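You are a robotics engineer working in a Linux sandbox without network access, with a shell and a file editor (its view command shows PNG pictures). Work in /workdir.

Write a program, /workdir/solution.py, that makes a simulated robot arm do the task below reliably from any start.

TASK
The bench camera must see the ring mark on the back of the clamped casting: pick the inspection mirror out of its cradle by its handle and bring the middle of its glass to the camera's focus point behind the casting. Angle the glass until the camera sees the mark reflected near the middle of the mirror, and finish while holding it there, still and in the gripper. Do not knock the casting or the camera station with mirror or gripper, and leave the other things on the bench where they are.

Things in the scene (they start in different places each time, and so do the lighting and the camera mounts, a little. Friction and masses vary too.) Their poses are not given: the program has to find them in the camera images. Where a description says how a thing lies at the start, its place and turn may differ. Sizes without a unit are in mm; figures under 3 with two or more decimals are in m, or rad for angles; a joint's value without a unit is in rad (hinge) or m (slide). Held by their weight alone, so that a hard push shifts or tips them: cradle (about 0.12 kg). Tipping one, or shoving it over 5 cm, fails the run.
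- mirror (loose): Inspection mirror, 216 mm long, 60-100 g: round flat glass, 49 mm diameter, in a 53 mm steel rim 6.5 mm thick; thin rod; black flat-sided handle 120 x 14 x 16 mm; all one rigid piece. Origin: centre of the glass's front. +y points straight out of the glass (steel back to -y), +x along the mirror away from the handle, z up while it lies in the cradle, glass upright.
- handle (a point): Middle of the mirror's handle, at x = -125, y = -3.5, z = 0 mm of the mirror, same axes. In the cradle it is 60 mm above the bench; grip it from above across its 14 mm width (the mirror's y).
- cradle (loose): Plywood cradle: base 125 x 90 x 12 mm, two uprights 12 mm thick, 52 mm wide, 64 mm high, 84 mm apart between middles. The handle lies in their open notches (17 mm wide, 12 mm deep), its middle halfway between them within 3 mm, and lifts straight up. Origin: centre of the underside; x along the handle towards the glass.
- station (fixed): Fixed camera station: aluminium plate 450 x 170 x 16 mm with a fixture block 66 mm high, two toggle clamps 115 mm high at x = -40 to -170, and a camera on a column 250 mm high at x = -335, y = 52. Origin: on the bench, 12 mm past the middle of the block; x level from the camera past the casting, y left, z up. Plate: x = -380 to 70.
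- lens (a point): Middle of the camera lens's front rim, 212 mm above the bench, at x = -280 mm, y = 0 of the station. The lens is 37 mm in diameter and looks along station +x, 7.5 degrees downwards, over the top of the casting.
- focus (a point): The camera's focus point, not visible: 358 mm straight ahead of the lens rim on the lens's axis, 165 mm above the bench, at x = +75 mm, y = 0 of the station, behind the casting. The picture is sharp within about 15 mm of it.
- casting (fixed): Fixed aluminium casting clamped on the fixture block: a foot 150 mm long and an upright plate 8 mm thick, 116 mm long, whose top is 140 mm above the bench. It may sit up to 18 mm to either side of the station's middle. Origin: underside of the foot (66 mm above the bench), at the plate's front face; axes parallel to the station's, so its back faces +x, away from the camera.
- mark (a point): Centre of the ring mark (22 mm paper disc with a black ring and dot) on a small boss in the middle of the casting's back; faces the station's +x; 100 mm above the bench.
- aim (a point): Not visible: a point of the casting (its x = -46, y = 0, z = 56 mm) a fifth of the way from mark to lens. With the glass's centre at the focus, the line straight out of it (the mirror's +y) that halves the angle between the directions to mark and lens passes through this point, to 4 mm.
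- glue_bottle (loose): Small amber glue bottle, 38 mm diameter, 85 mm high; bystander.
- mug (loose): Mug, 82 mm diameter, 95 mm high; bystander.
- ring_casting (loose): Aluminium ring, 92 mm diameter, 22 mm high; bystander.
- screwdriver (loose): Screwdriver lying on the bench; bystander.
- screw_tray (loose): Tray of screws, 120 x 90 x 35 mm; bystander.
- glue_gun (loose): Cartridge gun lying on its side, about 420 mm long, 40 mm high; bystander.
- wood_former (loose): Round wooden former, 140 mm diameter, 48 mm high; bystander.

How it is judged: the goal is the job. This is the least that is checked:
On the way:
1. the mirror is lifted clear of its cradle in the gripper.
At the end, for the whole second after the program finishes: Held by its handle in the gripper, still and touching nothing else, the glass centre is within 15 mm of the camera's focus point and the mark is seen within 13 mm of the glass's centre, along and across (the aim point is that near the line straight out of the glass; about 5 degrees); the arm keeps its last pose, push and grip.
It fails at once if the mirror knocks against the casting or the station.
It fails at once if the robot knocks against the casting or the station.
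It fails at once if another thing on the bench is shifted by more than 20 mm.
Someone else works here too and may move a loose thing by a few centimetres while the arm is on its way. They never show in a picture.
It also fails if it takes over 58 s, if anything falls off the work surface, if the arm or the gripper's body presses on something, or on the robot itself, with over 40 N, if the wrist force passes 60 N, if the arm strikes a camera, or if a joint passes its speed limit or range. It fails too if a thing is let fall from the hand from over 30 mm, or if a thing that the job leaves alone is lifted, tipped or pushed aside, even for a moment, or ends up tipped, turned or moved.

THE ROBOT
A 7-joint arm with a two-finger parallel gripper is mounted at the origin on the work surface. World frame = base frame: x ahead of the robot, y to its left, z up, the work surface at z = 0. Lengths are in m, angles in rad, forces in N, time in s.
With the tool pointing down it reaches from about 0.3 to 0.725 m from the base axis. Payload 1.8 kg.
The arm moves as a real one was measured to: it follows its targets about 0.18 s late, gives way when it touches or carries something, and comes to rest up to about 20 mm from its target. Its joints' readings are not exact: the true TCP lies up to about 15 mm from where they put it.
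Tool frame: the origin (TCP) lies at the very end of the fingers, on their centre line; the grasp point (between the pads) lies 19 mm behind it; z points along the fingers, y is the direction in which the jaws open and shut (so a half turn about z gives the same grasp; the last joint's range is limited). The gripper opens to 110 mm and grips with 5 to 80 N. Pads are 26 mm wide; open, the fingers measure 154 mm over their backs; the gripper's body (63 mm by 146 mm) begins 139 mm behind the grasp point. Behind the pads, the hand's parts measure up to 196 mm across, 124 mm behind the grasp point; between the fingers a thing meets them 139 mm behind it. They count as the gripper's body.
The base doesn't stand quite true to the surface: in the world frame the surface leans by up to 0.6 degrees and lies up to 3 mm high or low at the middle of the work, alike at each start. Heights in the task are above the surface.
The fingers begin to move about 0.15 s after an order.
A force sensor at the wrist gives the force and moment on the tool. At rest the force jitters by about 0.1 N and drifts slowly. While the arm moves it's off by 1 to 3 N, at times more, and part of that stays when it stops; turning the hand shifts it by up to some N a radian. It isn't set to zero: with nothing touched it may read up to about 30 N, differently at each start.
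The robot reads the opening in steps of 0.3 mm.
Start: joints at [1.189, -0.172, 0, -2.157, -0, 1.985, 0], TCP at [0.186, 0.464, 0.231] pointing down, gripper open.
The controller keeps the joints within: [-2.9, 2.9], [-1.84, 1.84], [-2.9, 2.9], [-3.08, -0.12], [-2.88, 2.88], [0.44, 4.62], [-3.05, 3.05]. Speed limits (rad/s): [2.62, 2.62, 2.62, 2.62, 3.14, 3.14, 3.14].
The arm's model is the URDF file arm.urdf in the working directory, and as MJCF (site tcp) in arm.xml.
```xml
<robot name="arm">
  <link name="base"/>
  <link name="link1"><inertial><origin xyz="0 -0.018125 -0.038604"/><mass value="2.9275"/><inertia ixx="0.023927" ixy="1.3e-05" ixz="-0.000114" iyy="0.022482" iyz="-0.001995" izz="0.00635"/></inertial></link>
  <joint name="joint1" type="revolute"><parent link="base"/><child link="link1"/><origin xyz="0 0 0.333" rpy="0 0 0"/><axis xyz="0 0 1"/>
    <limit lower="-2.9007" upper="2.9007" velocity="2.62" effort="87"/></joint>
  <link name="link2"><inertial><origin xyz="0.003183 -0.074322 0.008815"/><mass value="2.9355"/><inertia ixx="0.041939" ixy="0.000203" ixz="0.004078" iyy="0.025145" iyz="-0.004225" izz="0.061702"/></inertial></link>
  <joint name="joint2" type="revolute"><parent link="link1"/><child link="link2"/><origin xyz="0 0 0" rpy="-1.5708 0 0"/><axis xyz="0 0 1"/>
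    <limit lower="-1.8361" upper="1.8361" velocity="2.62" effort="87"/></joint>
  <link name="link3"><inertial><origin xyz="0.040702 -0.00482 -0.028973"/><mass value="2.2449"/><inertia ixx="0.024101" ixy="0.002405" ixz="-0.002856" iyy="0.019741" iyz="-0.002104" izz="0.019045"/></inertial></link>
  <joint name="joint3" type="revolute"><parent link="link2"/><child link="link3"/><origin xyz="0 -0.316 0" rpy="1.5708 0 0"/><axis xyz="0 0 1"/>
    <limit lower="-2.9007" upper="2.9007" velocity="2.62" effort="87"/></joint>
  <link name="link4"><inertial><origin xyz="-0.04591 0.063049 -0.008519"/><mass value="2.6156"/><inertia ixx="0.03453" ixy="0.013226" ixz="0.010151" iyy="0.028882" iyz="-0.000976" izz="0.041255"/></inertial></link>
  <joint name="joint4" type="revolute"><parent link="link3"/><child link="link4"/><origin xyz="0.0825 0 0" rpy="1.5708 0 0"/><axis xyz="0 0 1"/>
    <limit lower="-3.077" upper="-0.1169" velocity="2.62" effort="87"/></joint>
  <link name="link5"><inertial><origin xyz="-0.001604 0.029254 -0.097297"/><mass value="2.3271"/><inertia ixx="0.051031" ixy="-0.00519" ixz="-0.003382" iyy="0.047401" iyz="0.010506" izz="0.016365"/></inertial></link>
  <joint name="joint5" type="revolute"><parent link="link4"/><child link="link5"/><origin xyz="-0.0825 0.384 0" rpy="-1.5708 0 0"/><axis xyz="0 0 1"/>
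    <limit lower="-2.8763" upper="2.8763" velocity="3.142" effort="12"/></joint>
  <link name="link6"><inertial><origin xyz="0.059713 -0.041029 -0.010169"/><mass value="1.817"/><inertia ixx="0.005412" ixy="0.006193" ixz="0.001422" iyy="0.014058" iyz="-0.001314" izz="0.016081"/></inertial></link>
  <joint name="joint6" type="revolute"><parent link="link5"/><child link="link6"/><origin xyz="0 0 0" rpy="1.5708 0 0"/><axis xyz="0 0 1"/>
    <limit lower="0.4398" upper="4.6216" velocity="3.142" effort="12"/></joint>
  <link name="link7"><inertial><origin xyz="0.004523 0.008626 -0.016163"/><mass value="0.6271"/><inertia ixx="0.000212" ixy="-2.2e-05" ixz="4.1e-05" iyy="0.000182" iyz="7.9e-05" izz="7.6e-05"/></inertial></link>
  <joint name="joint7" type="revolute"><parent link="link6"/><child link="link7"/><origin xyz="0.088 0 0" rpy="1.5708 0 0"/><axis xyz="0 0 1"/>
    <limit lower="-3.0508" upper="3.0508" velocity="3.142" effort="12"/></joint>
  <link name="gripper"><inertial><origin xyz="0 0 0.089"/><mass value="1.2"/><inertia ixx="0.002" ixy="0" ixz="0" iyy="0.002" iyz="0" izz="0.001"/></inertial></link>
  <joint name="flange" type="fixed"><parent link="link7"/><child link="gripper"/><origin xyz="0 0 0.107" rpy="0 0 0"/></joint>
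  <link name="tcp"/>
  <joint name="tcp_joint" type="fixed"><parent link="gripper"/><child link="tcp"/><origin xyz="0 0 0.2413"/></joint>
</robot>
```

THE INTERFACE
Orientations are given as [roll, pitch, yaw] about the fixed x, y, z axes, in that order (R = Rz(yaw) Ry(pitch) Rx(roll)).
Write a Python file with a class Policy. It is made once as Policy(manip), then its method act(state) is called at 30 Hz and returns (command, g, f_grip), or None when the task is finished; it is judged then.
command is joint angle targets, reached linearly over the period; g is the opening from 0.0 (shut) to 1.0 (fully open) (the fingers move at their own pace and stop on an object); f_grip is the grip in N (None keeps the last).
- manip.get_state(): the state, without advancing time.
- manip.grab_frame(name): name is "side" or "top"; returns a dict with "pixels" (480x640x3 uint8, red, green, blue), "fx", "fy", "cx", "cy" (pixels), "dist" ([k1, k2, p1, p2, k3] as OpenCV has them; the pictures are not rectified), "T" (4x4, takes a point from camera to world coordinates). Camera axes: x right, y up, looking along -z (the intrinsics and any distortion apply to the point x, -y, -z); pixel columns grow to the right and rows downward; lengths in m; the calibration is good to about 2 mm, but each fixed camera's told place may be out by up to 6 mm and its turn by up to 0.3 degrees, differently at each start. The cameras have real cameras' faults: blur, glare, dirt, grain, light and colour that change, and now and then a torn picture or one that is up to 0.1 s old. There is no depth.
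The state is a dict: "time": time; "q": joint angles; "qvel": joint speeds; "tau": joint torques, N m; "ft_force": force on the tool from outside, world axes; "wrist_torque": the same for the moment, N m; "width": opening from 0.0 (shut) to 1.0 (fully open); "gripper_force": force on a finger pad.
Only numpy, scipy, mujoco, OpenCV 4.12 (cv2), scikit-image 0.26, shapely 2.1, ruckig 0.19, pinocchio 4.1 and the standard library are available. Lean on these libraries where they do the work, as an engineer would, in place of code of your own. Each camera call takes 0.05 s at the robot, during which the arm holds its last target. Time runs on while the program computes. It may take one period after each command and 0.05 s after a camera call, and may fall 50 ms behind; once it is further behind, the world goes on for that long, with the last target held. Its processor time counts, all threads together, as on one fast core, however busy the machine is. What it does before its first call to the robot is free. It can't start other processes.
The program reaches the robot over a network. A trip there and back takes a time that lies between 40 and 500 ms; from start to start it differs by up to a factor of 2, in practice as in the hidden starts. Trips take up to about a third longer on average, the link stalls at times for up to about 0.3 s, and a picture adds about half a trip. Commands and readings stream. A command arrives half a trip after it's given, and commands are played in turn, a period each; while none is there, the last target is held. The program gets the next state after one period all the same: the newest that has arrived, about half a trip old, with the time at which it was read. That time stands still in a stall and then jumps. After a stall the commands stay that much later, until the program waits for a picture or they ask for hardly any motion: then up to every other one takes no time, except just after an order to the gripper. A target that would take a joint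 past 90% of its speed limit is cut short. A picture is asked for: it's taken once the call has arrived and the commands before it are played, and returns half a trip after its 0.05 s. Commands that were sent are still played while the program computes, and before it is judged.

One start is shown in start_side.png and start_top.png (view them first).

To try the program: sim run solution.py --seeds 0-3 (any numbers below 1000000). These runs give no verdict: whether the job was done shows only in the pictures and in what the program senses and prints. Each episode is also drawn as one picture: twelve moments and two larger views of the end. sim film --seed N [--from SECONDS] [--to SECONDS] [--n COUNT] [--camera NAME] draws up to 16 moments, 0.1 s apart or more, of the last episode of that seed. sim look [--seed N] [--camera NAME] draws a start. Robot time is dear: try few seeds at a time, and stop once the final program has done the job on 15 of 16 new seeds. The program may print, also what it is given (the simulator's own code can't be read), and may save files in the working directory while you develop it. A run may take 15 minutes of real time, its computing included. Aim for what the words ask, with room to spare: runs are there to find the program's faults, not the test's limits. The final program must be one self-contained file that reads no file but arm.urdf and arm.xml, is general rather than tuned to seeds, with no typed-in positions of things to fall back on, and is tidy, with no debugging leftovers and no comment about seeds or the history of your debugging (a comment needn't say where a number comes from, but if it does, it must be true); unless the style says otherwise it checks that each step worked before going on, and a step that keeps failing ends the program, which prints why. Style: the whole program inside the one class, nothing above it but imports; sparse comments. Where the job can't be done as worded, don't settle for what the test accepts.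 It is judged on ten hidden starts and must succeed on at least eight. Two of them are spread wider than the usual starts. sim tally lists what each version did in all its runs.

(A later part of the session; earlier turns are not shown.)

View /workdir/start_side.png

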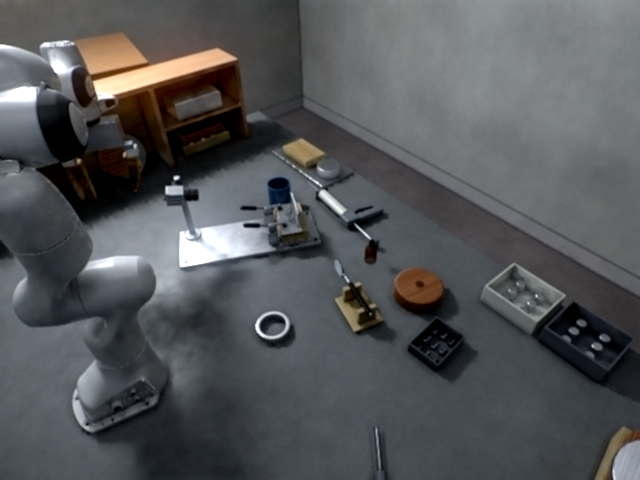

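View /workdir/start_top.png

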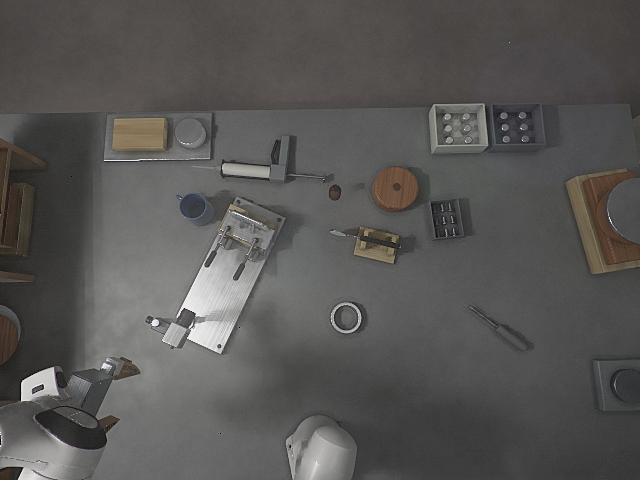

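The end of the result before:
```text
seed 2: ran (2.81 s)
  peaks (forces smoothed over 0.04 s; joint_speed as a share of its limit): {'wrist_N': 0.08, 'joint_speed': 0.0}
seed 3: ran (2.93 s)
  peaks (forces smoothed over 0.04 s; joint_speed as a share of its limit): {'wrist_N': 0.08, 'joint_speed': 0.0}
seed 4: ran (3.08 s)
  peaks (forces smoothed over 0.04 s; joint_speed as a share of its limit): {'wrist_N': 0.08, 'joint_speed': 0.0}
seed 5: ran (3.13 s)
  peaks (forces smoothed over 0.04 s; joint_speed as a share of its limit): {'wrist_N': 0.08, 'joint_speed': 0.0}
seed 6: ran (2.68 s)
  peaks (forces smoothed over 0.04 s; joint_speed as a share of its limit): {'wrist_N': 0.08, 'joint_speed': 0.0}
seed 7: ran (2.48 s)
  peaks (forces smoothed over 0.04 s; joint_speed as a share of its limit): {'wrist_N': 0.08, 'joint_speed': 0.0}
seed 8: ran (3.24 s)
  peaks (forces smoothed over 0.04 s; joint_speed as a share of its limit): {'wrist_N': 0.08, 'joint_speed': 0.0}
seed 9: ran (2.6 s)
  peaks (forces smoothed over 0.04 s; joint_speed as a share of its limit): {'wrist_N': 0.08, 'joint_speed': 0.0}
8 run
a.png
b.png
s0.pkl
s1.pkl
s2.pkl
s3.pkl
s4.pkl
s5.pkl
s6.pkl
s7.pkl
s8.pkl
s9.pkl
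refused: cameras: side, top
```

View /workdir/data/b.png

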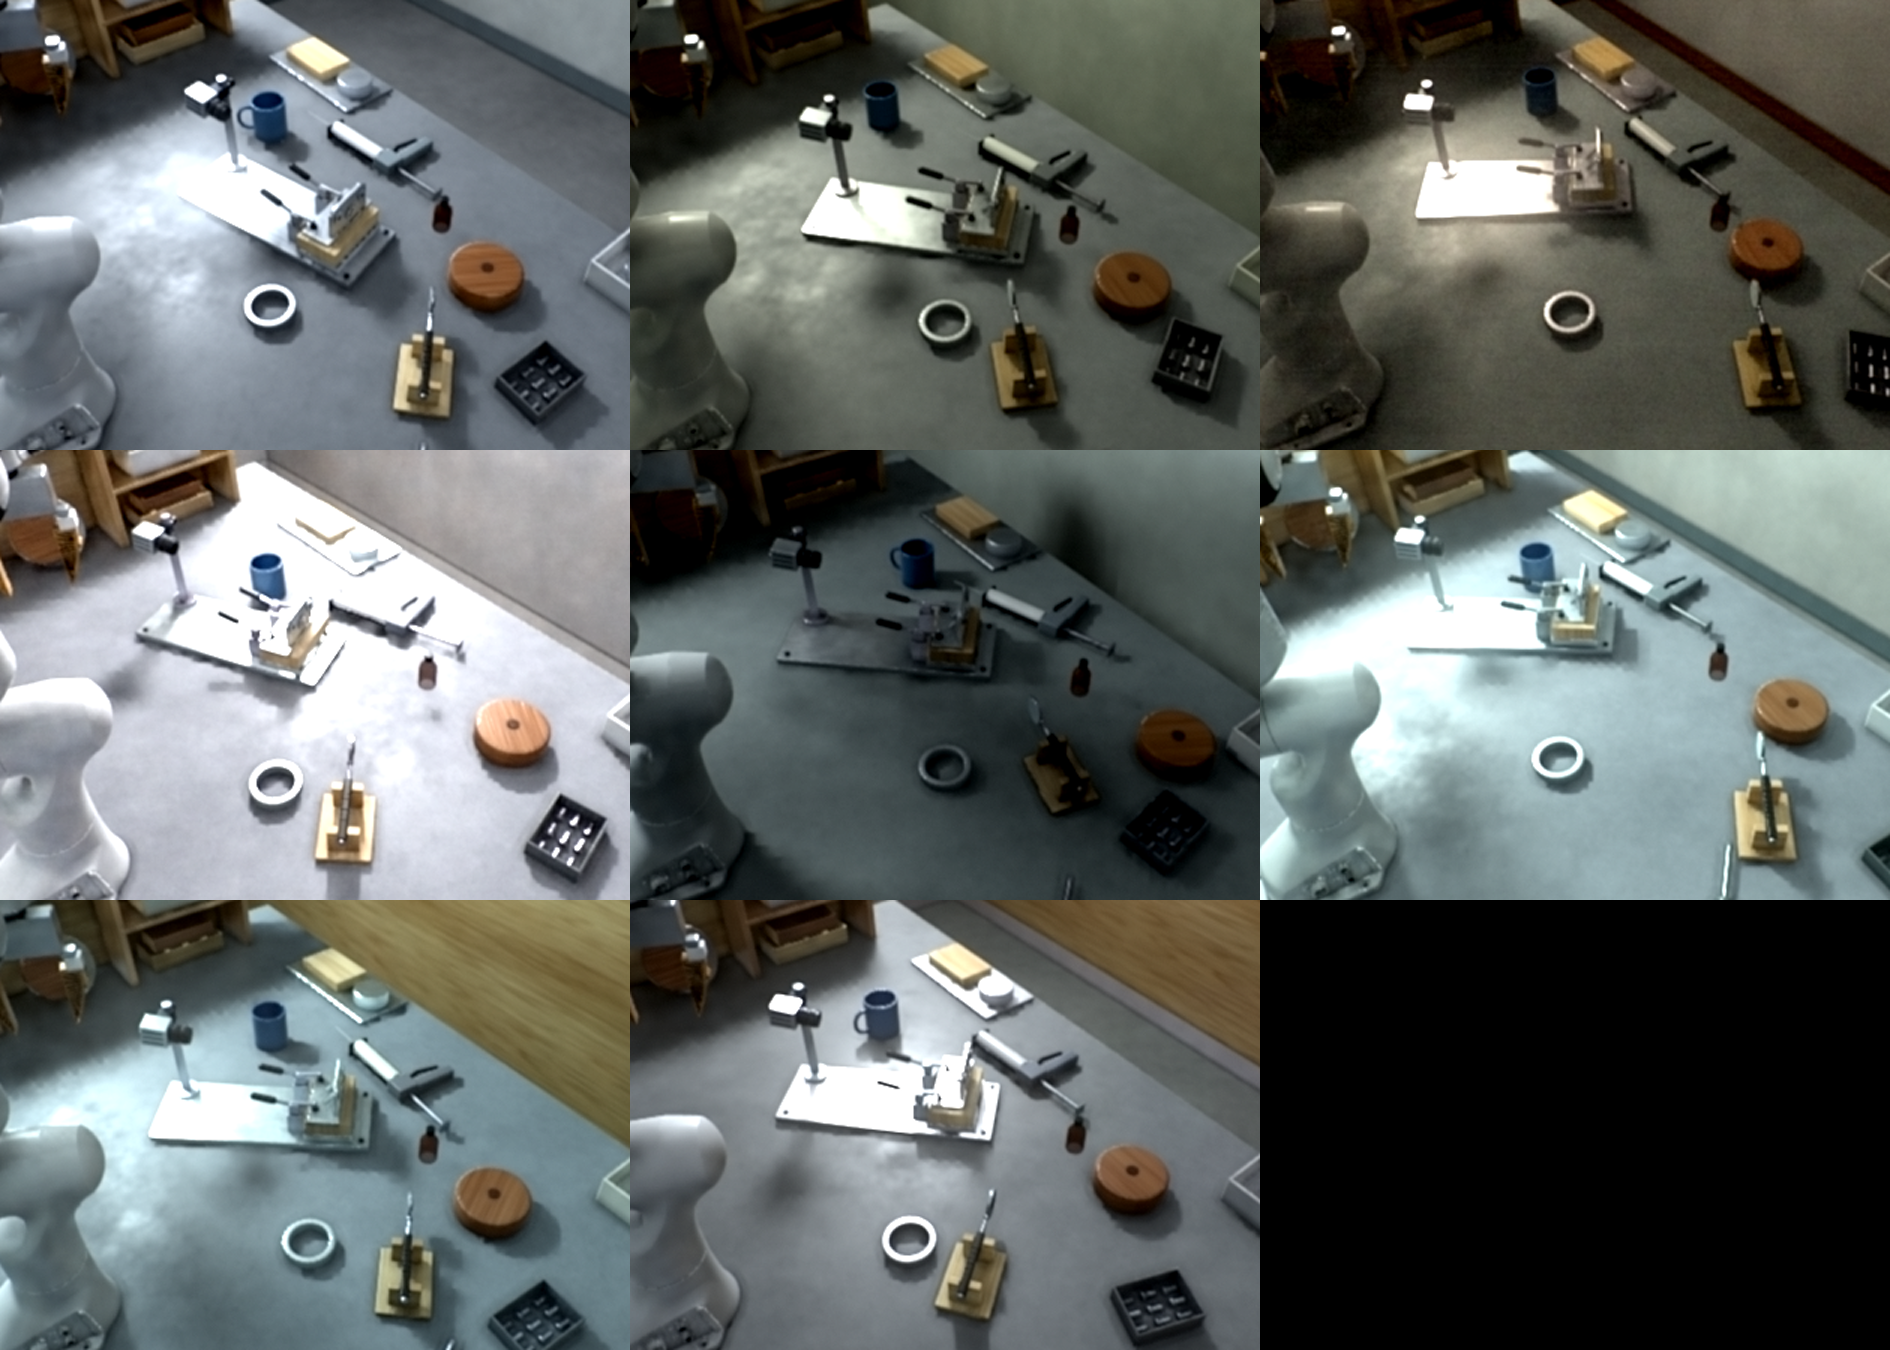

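```bash
cd /workdir; cat > dev/v.py <<'E'
import numpy as np, cv2, pickle
from scipy import ndimage as ni, optimize as op
def load(i):
    fr=pickle.load(open(f'/workdir/data/s{i}.pkl','rb')); o={}
    for n in('top','side'):
        fs=[f for k,f in fr if k==n]; c=dict(fs[0]); c['img']=np.median([f['pixels'] for f in fs],0).astype(np.float32); c['all']=fs; o[n]=c
    return o
def proj(c,P):
    p=(P-c['T'][:3,3])@c['T'][:3,:3]; x=p[...,0]/-p[...,2]; y=p[...,1]/p[...,2]
    r=x*x+y*y; k=1+c['dist'][0]*r+c['dist'][1]*r*r
    return np.stack([c['fx']*x*k+c['cx'],c['fy']*y*k+c['cy']],-1)
def W(p,P):
    c,s=np.cos(p[2]),np.sin(p[2]); return P@np.array([[c,s,0],[-s,c,0],[0,0,1]])+[p[0],p[1],0]
def ortho(c,p,z,xs,ys,img=None):
    X,Y=np.meshgrid(xs,ys); u=proj(c,W(p,np.stack([X,Y,X*0+z],-1))).astype(np.float32)
    return cv2.remap(c['img'] if img is None else img,u[...,0],u[...,1],cv2.INTER_CUBIC)
E
cat > dev/a.py <<'E'
from v import *
pts=[];tg=[]
for x in np.linspace(-.37,.06,30):
    for y in(-.085,.085): pts.append((x,y,.016));tg.append((1,0,0))
for y in np.linspace(-.075,.075,12):
    for x in(-.38,.07): pts.append((x,y,.016));tg.append((0,1,0))
pts=np.array(pts);tg=np.array(tg,float)
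res=[];vis=[]
for i in range(10):
    c=load(i)['top']; g=cv2.GaussianBlur(np.log(c['img'].mean(2)+10),(0,0),.8)
    gy,gx=np.gradient(g)
    s=.004;xs=np.arange(-.2,1.3,s);ys=np.arange(-.8,.9,s)
    o=ortho(c,(0,0,0),.016,xs,ys,g); oy,ox=np.gradient(o); m=np.hypot(ox,oy)+.03
    best=(-1,)
    for a in np.radians(np.arange(-90,0,1)):
        A=(abs(-ox*np.sin(a)+oy*np.cos(a))-abs(ox*np.cos(a)+oy*np.sin(a)))/m
        S=0
        for d,t in zip(np.round(W((0,0,a),pts)/s).astype(int),tg):
            S=S+(1 if t[0] else -1)*A[110+d[1]:-110+d[1],110+d[0]:-110+d[0]]
        k=np.unravel_index(S.argmax(),S.shape)
        if S.max()>best[0]: best=(S.max(),xs[110+k[1]],ys[110+k[0]],a)
    def f(p):
        u=proj(c,W(p,pts));t=proj(c,W(p,pts+tg*.001))-u;t/=np.linalg.norm(t,axis=1)[:,None]
        r=abs(ni.map_coordinates(gx,u.T[::-1],order=1)*t[:,1]-ni.map_coordinates(gy,u.T[::-1],order=1)*t[:,0])
        return -(r/(r+.1)).sum()
    p=np.array(best[1:]);p=op.minimize(f,p,method='Nelder-Mead',options=dict(initial_simplex=np.vstack([p,p+np.eye(3)*.003]))).x
    print(i,best[0],p,np.degrees(p[2]));res.append(p)
np.save('../data/st.npy',res)
xs=np.arange(-.42,.12,.0005);ys=np.arange(.12,-.12,-.0005)
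def grid(o):
    o=np.clip(o,0,255).astype(np.uint8)[...,::-1].copy()
    for x in range(-400,120,20):
        for y in range(-100,120,20): cv2.circle(o,((x+420)*2,(120-y)*2),2 if x%100==0 and y%100==0 else 1,(0,0,255),-1)
    return o
L=[load(i) for i in range(10)]
ims=[grid(np.mean([ortho(L[i]['top'],res[i],z,xs,ys) for i in range(10)],0)*1.3) for z in(.016,.066,.11,.14,.212,.25)]
cv2.imwrite('../data/a.png',np.vstack([np.hstack(ims[i:i+2]) for i in(0,2,4)]))
ims=[grid(np.mean([ortho(L[i]['side'],res[i],z,xs,ys) for i in range(10)],0)*1.3) for z in(.016,.066,.11,.14,.212,.25)]
cv2.imwrite('../data/b.png',np.vstack([np.hstack(ims[i:i+2]) for i in(0,2,4)]))
ims=[grid(ortho(L[i]['top'],res[i],.14,xs,ys)*120/L[i]['top']['img'].mean())[:,600:] for i in range(10)];ims+=[ims[0]*0]*2
cv2.imwrite('../data/c.png',np.vstack([np.hstack(ims[i:i+4]) for i in(0,4,8)]))
E
cd dev; python a.py
```

View /workdir/data/a.png

View /workdir/data/b.png

View /workdir/data/c.png

```text
0 52.53162762387512 [ 0.57979098  0.03412673 -1.13695973] -65.14299376907901
1 51.43331697505618 [ 0.48705354 -0.04420695 -1.24128186] -71.12021164970328
2 49.292573123698205 [ 0.62574186  0.14531155 -0.59505683] -34.094244987345306
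3 49.119726427835346 [ 0.56761209 -0.01479769 -1.29991268] -74.4795105451936
4 44.01039808869316 [ 0.61428358  0.00625504 -0.87498445] -50.13291607643052
5 49.07609817751003 [ 0.57688299  0.17775515 -1.1083103 ] -63.5015026813838
6 49.163772141374785 [ 0.62174305  0.19563038 -0.74374085] -42.61321195296526
7 49.96202682430597 [ 0.6145079   0.13380288 -0.73427902] -42.071088701004896
8 51.85817673606045 [ 0.61840426  0.10452879 -0.78789101] -45.142829551931904
9 56.7093754246301 [ 0.60166192  0.0876897  -0.73267922] -41.979427219981545
```

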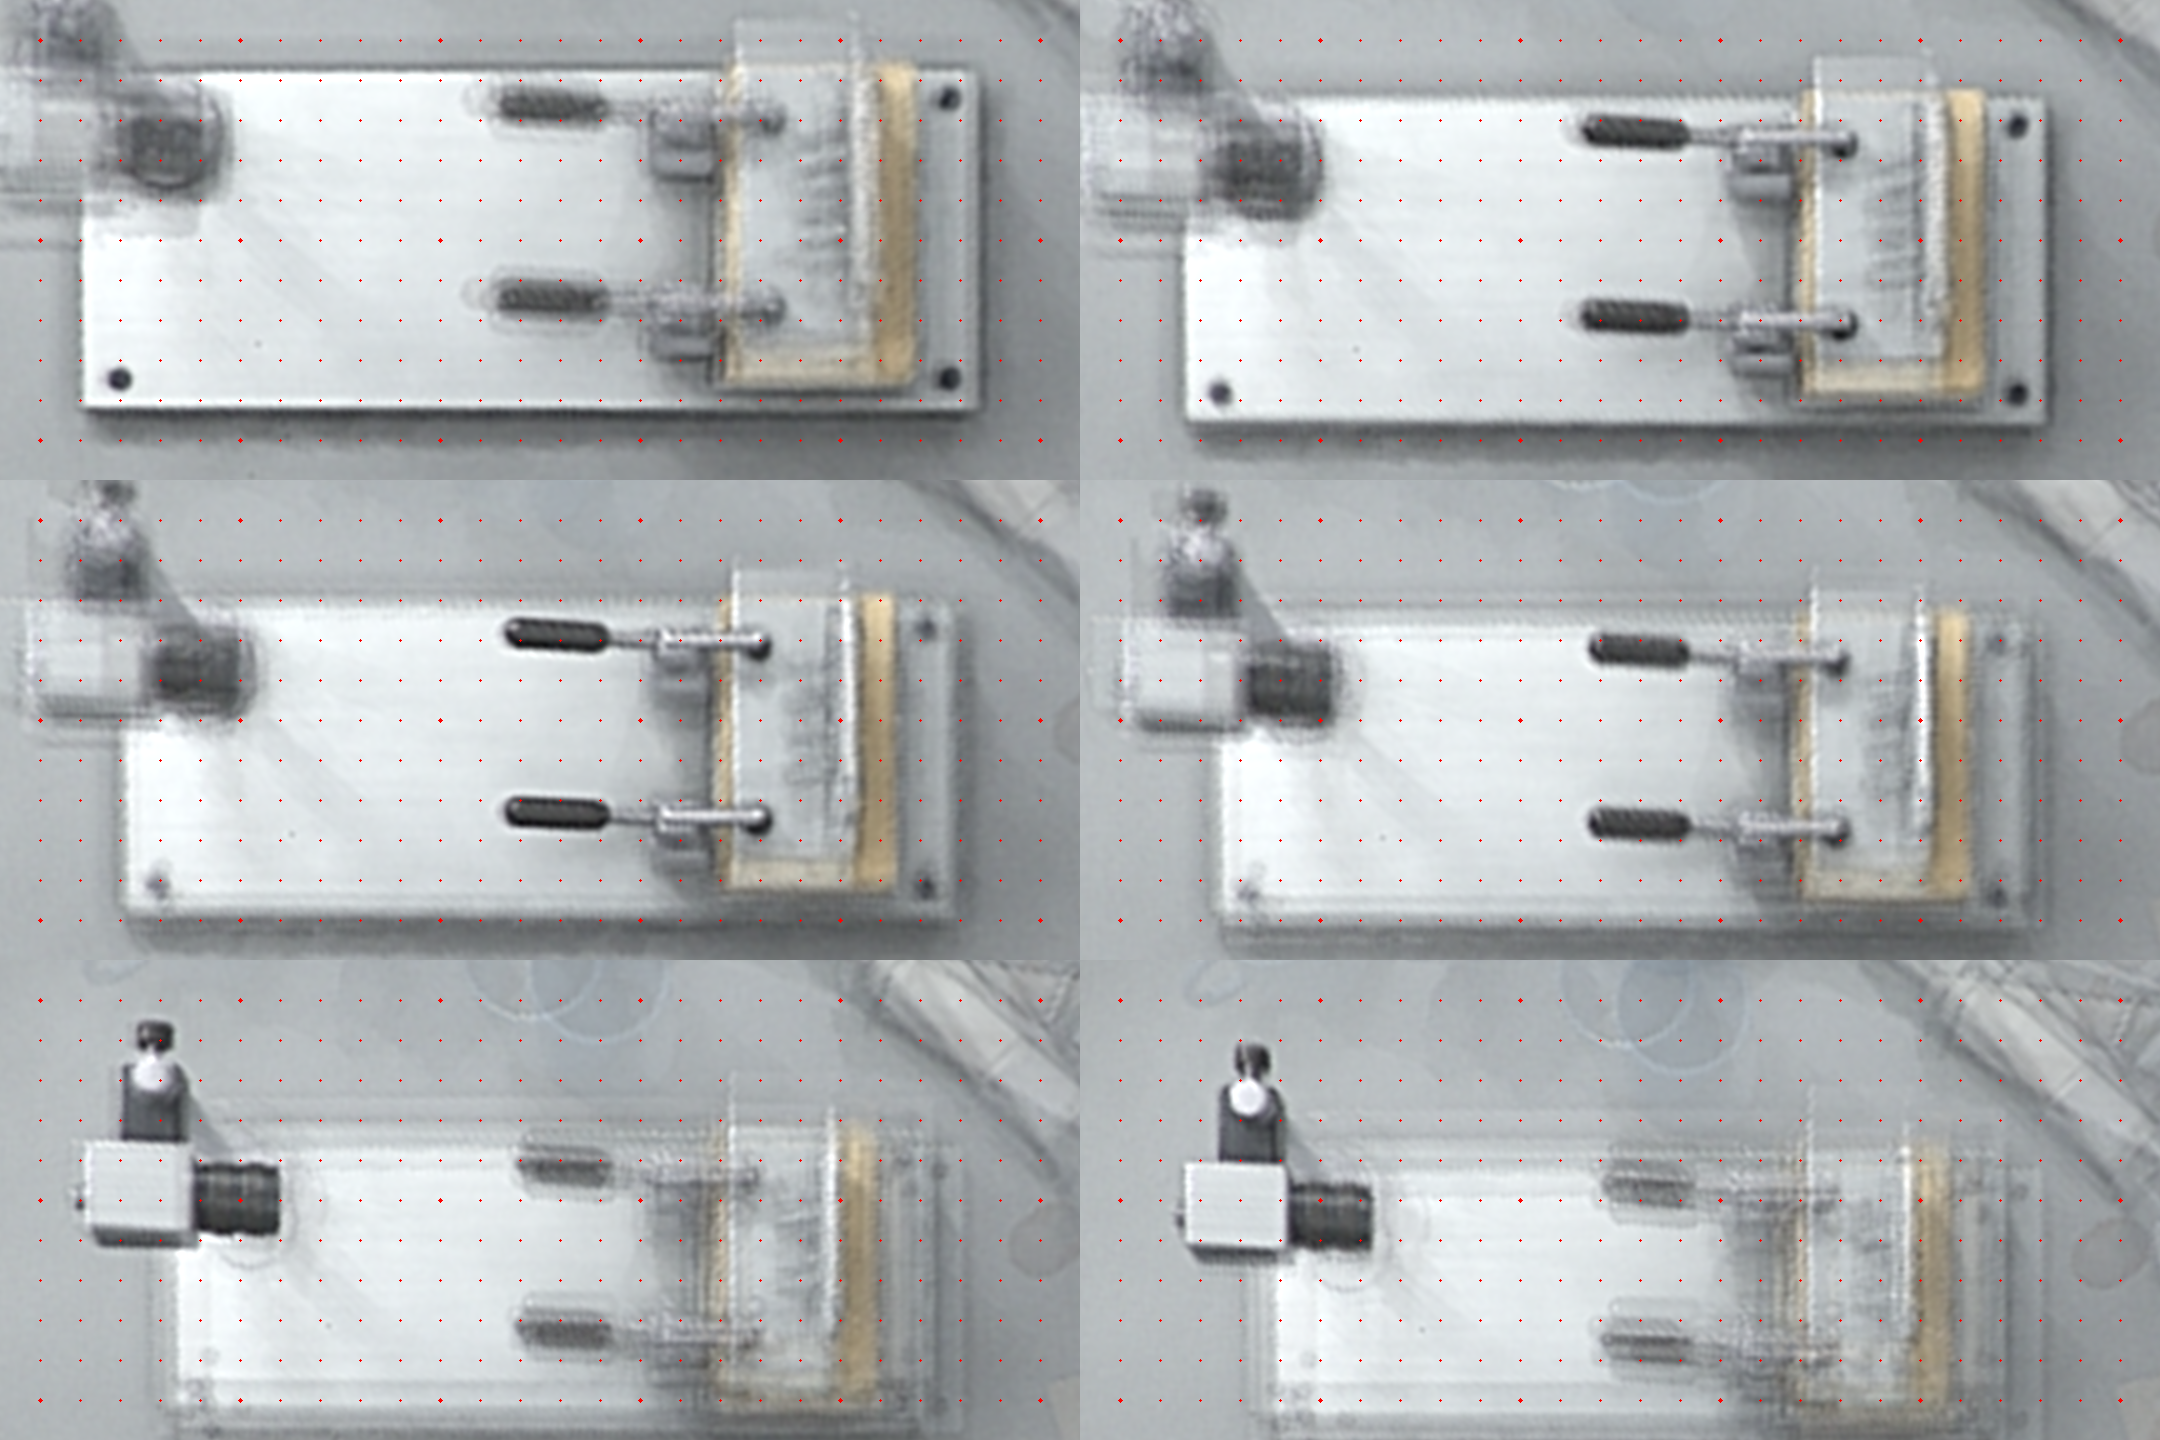

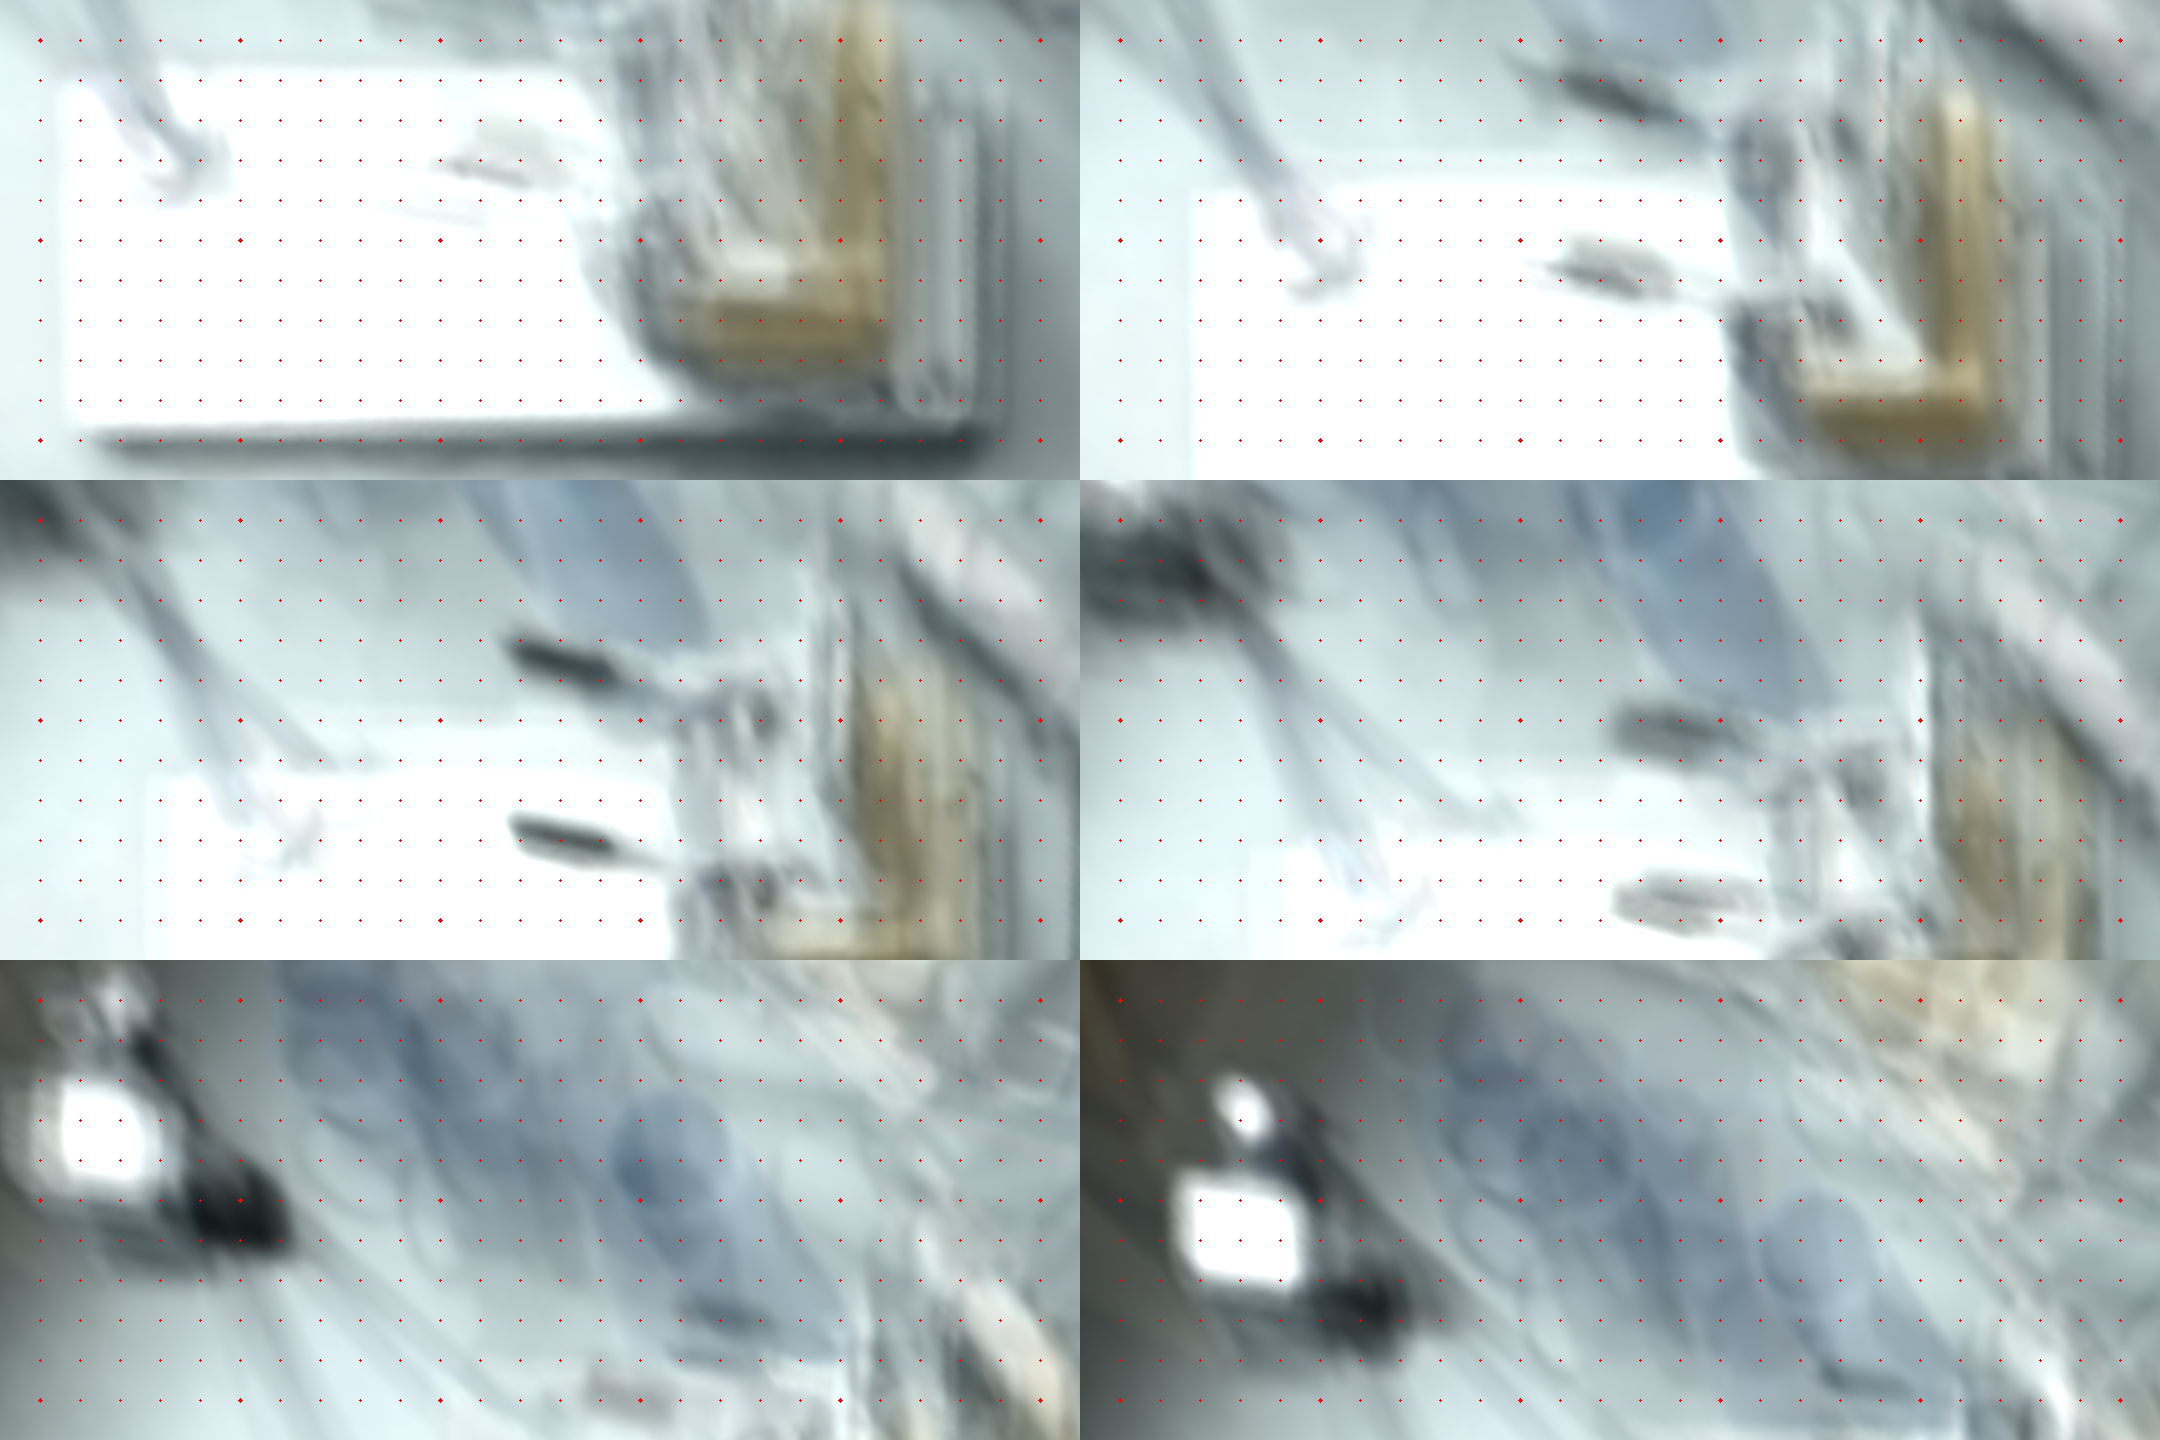

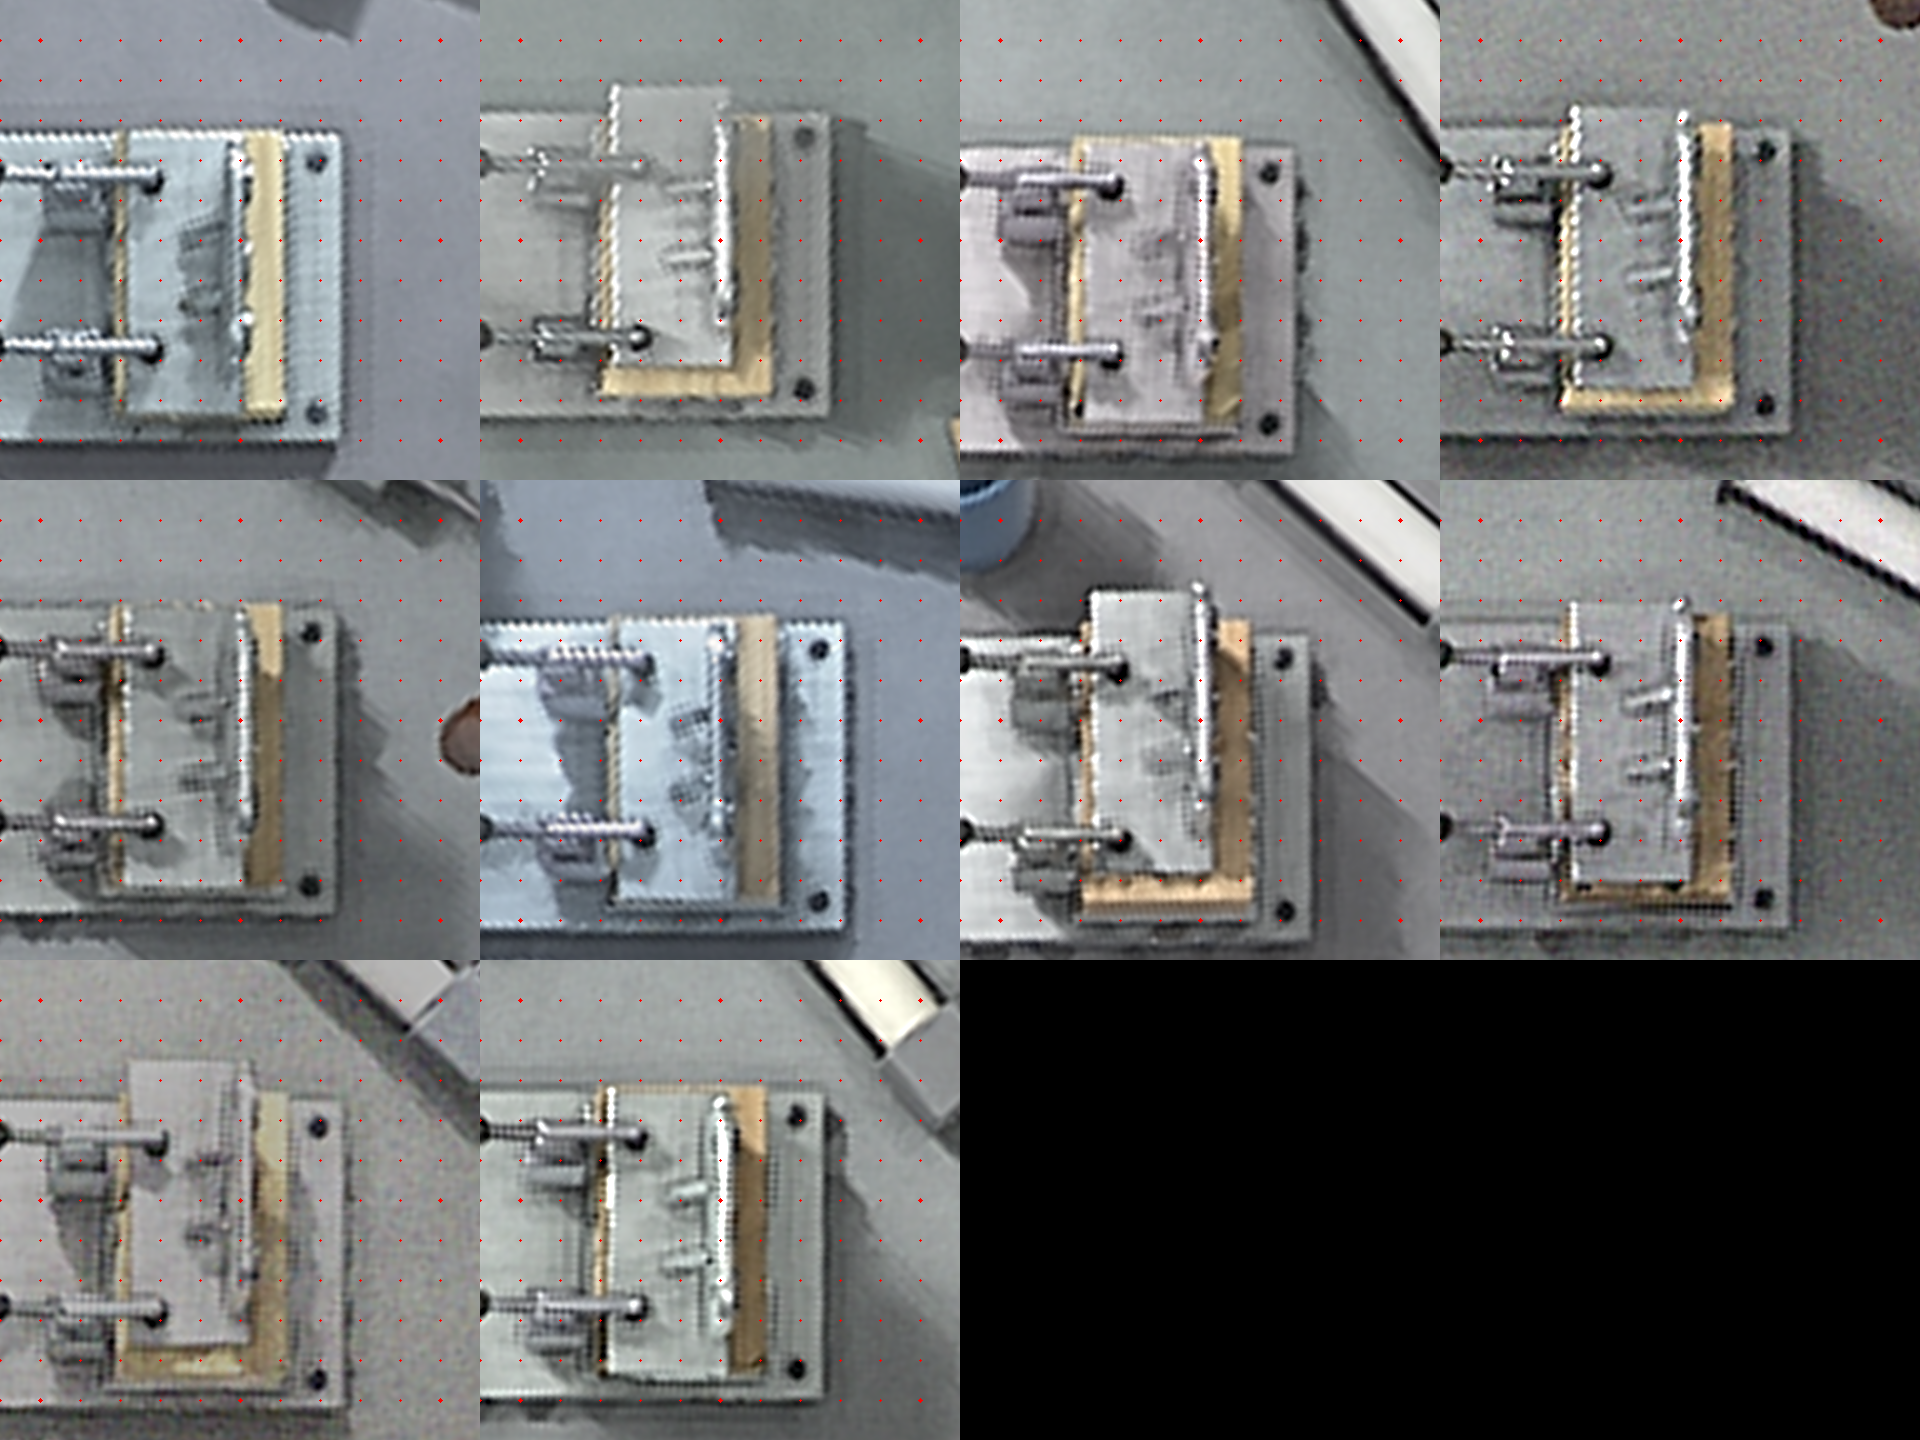

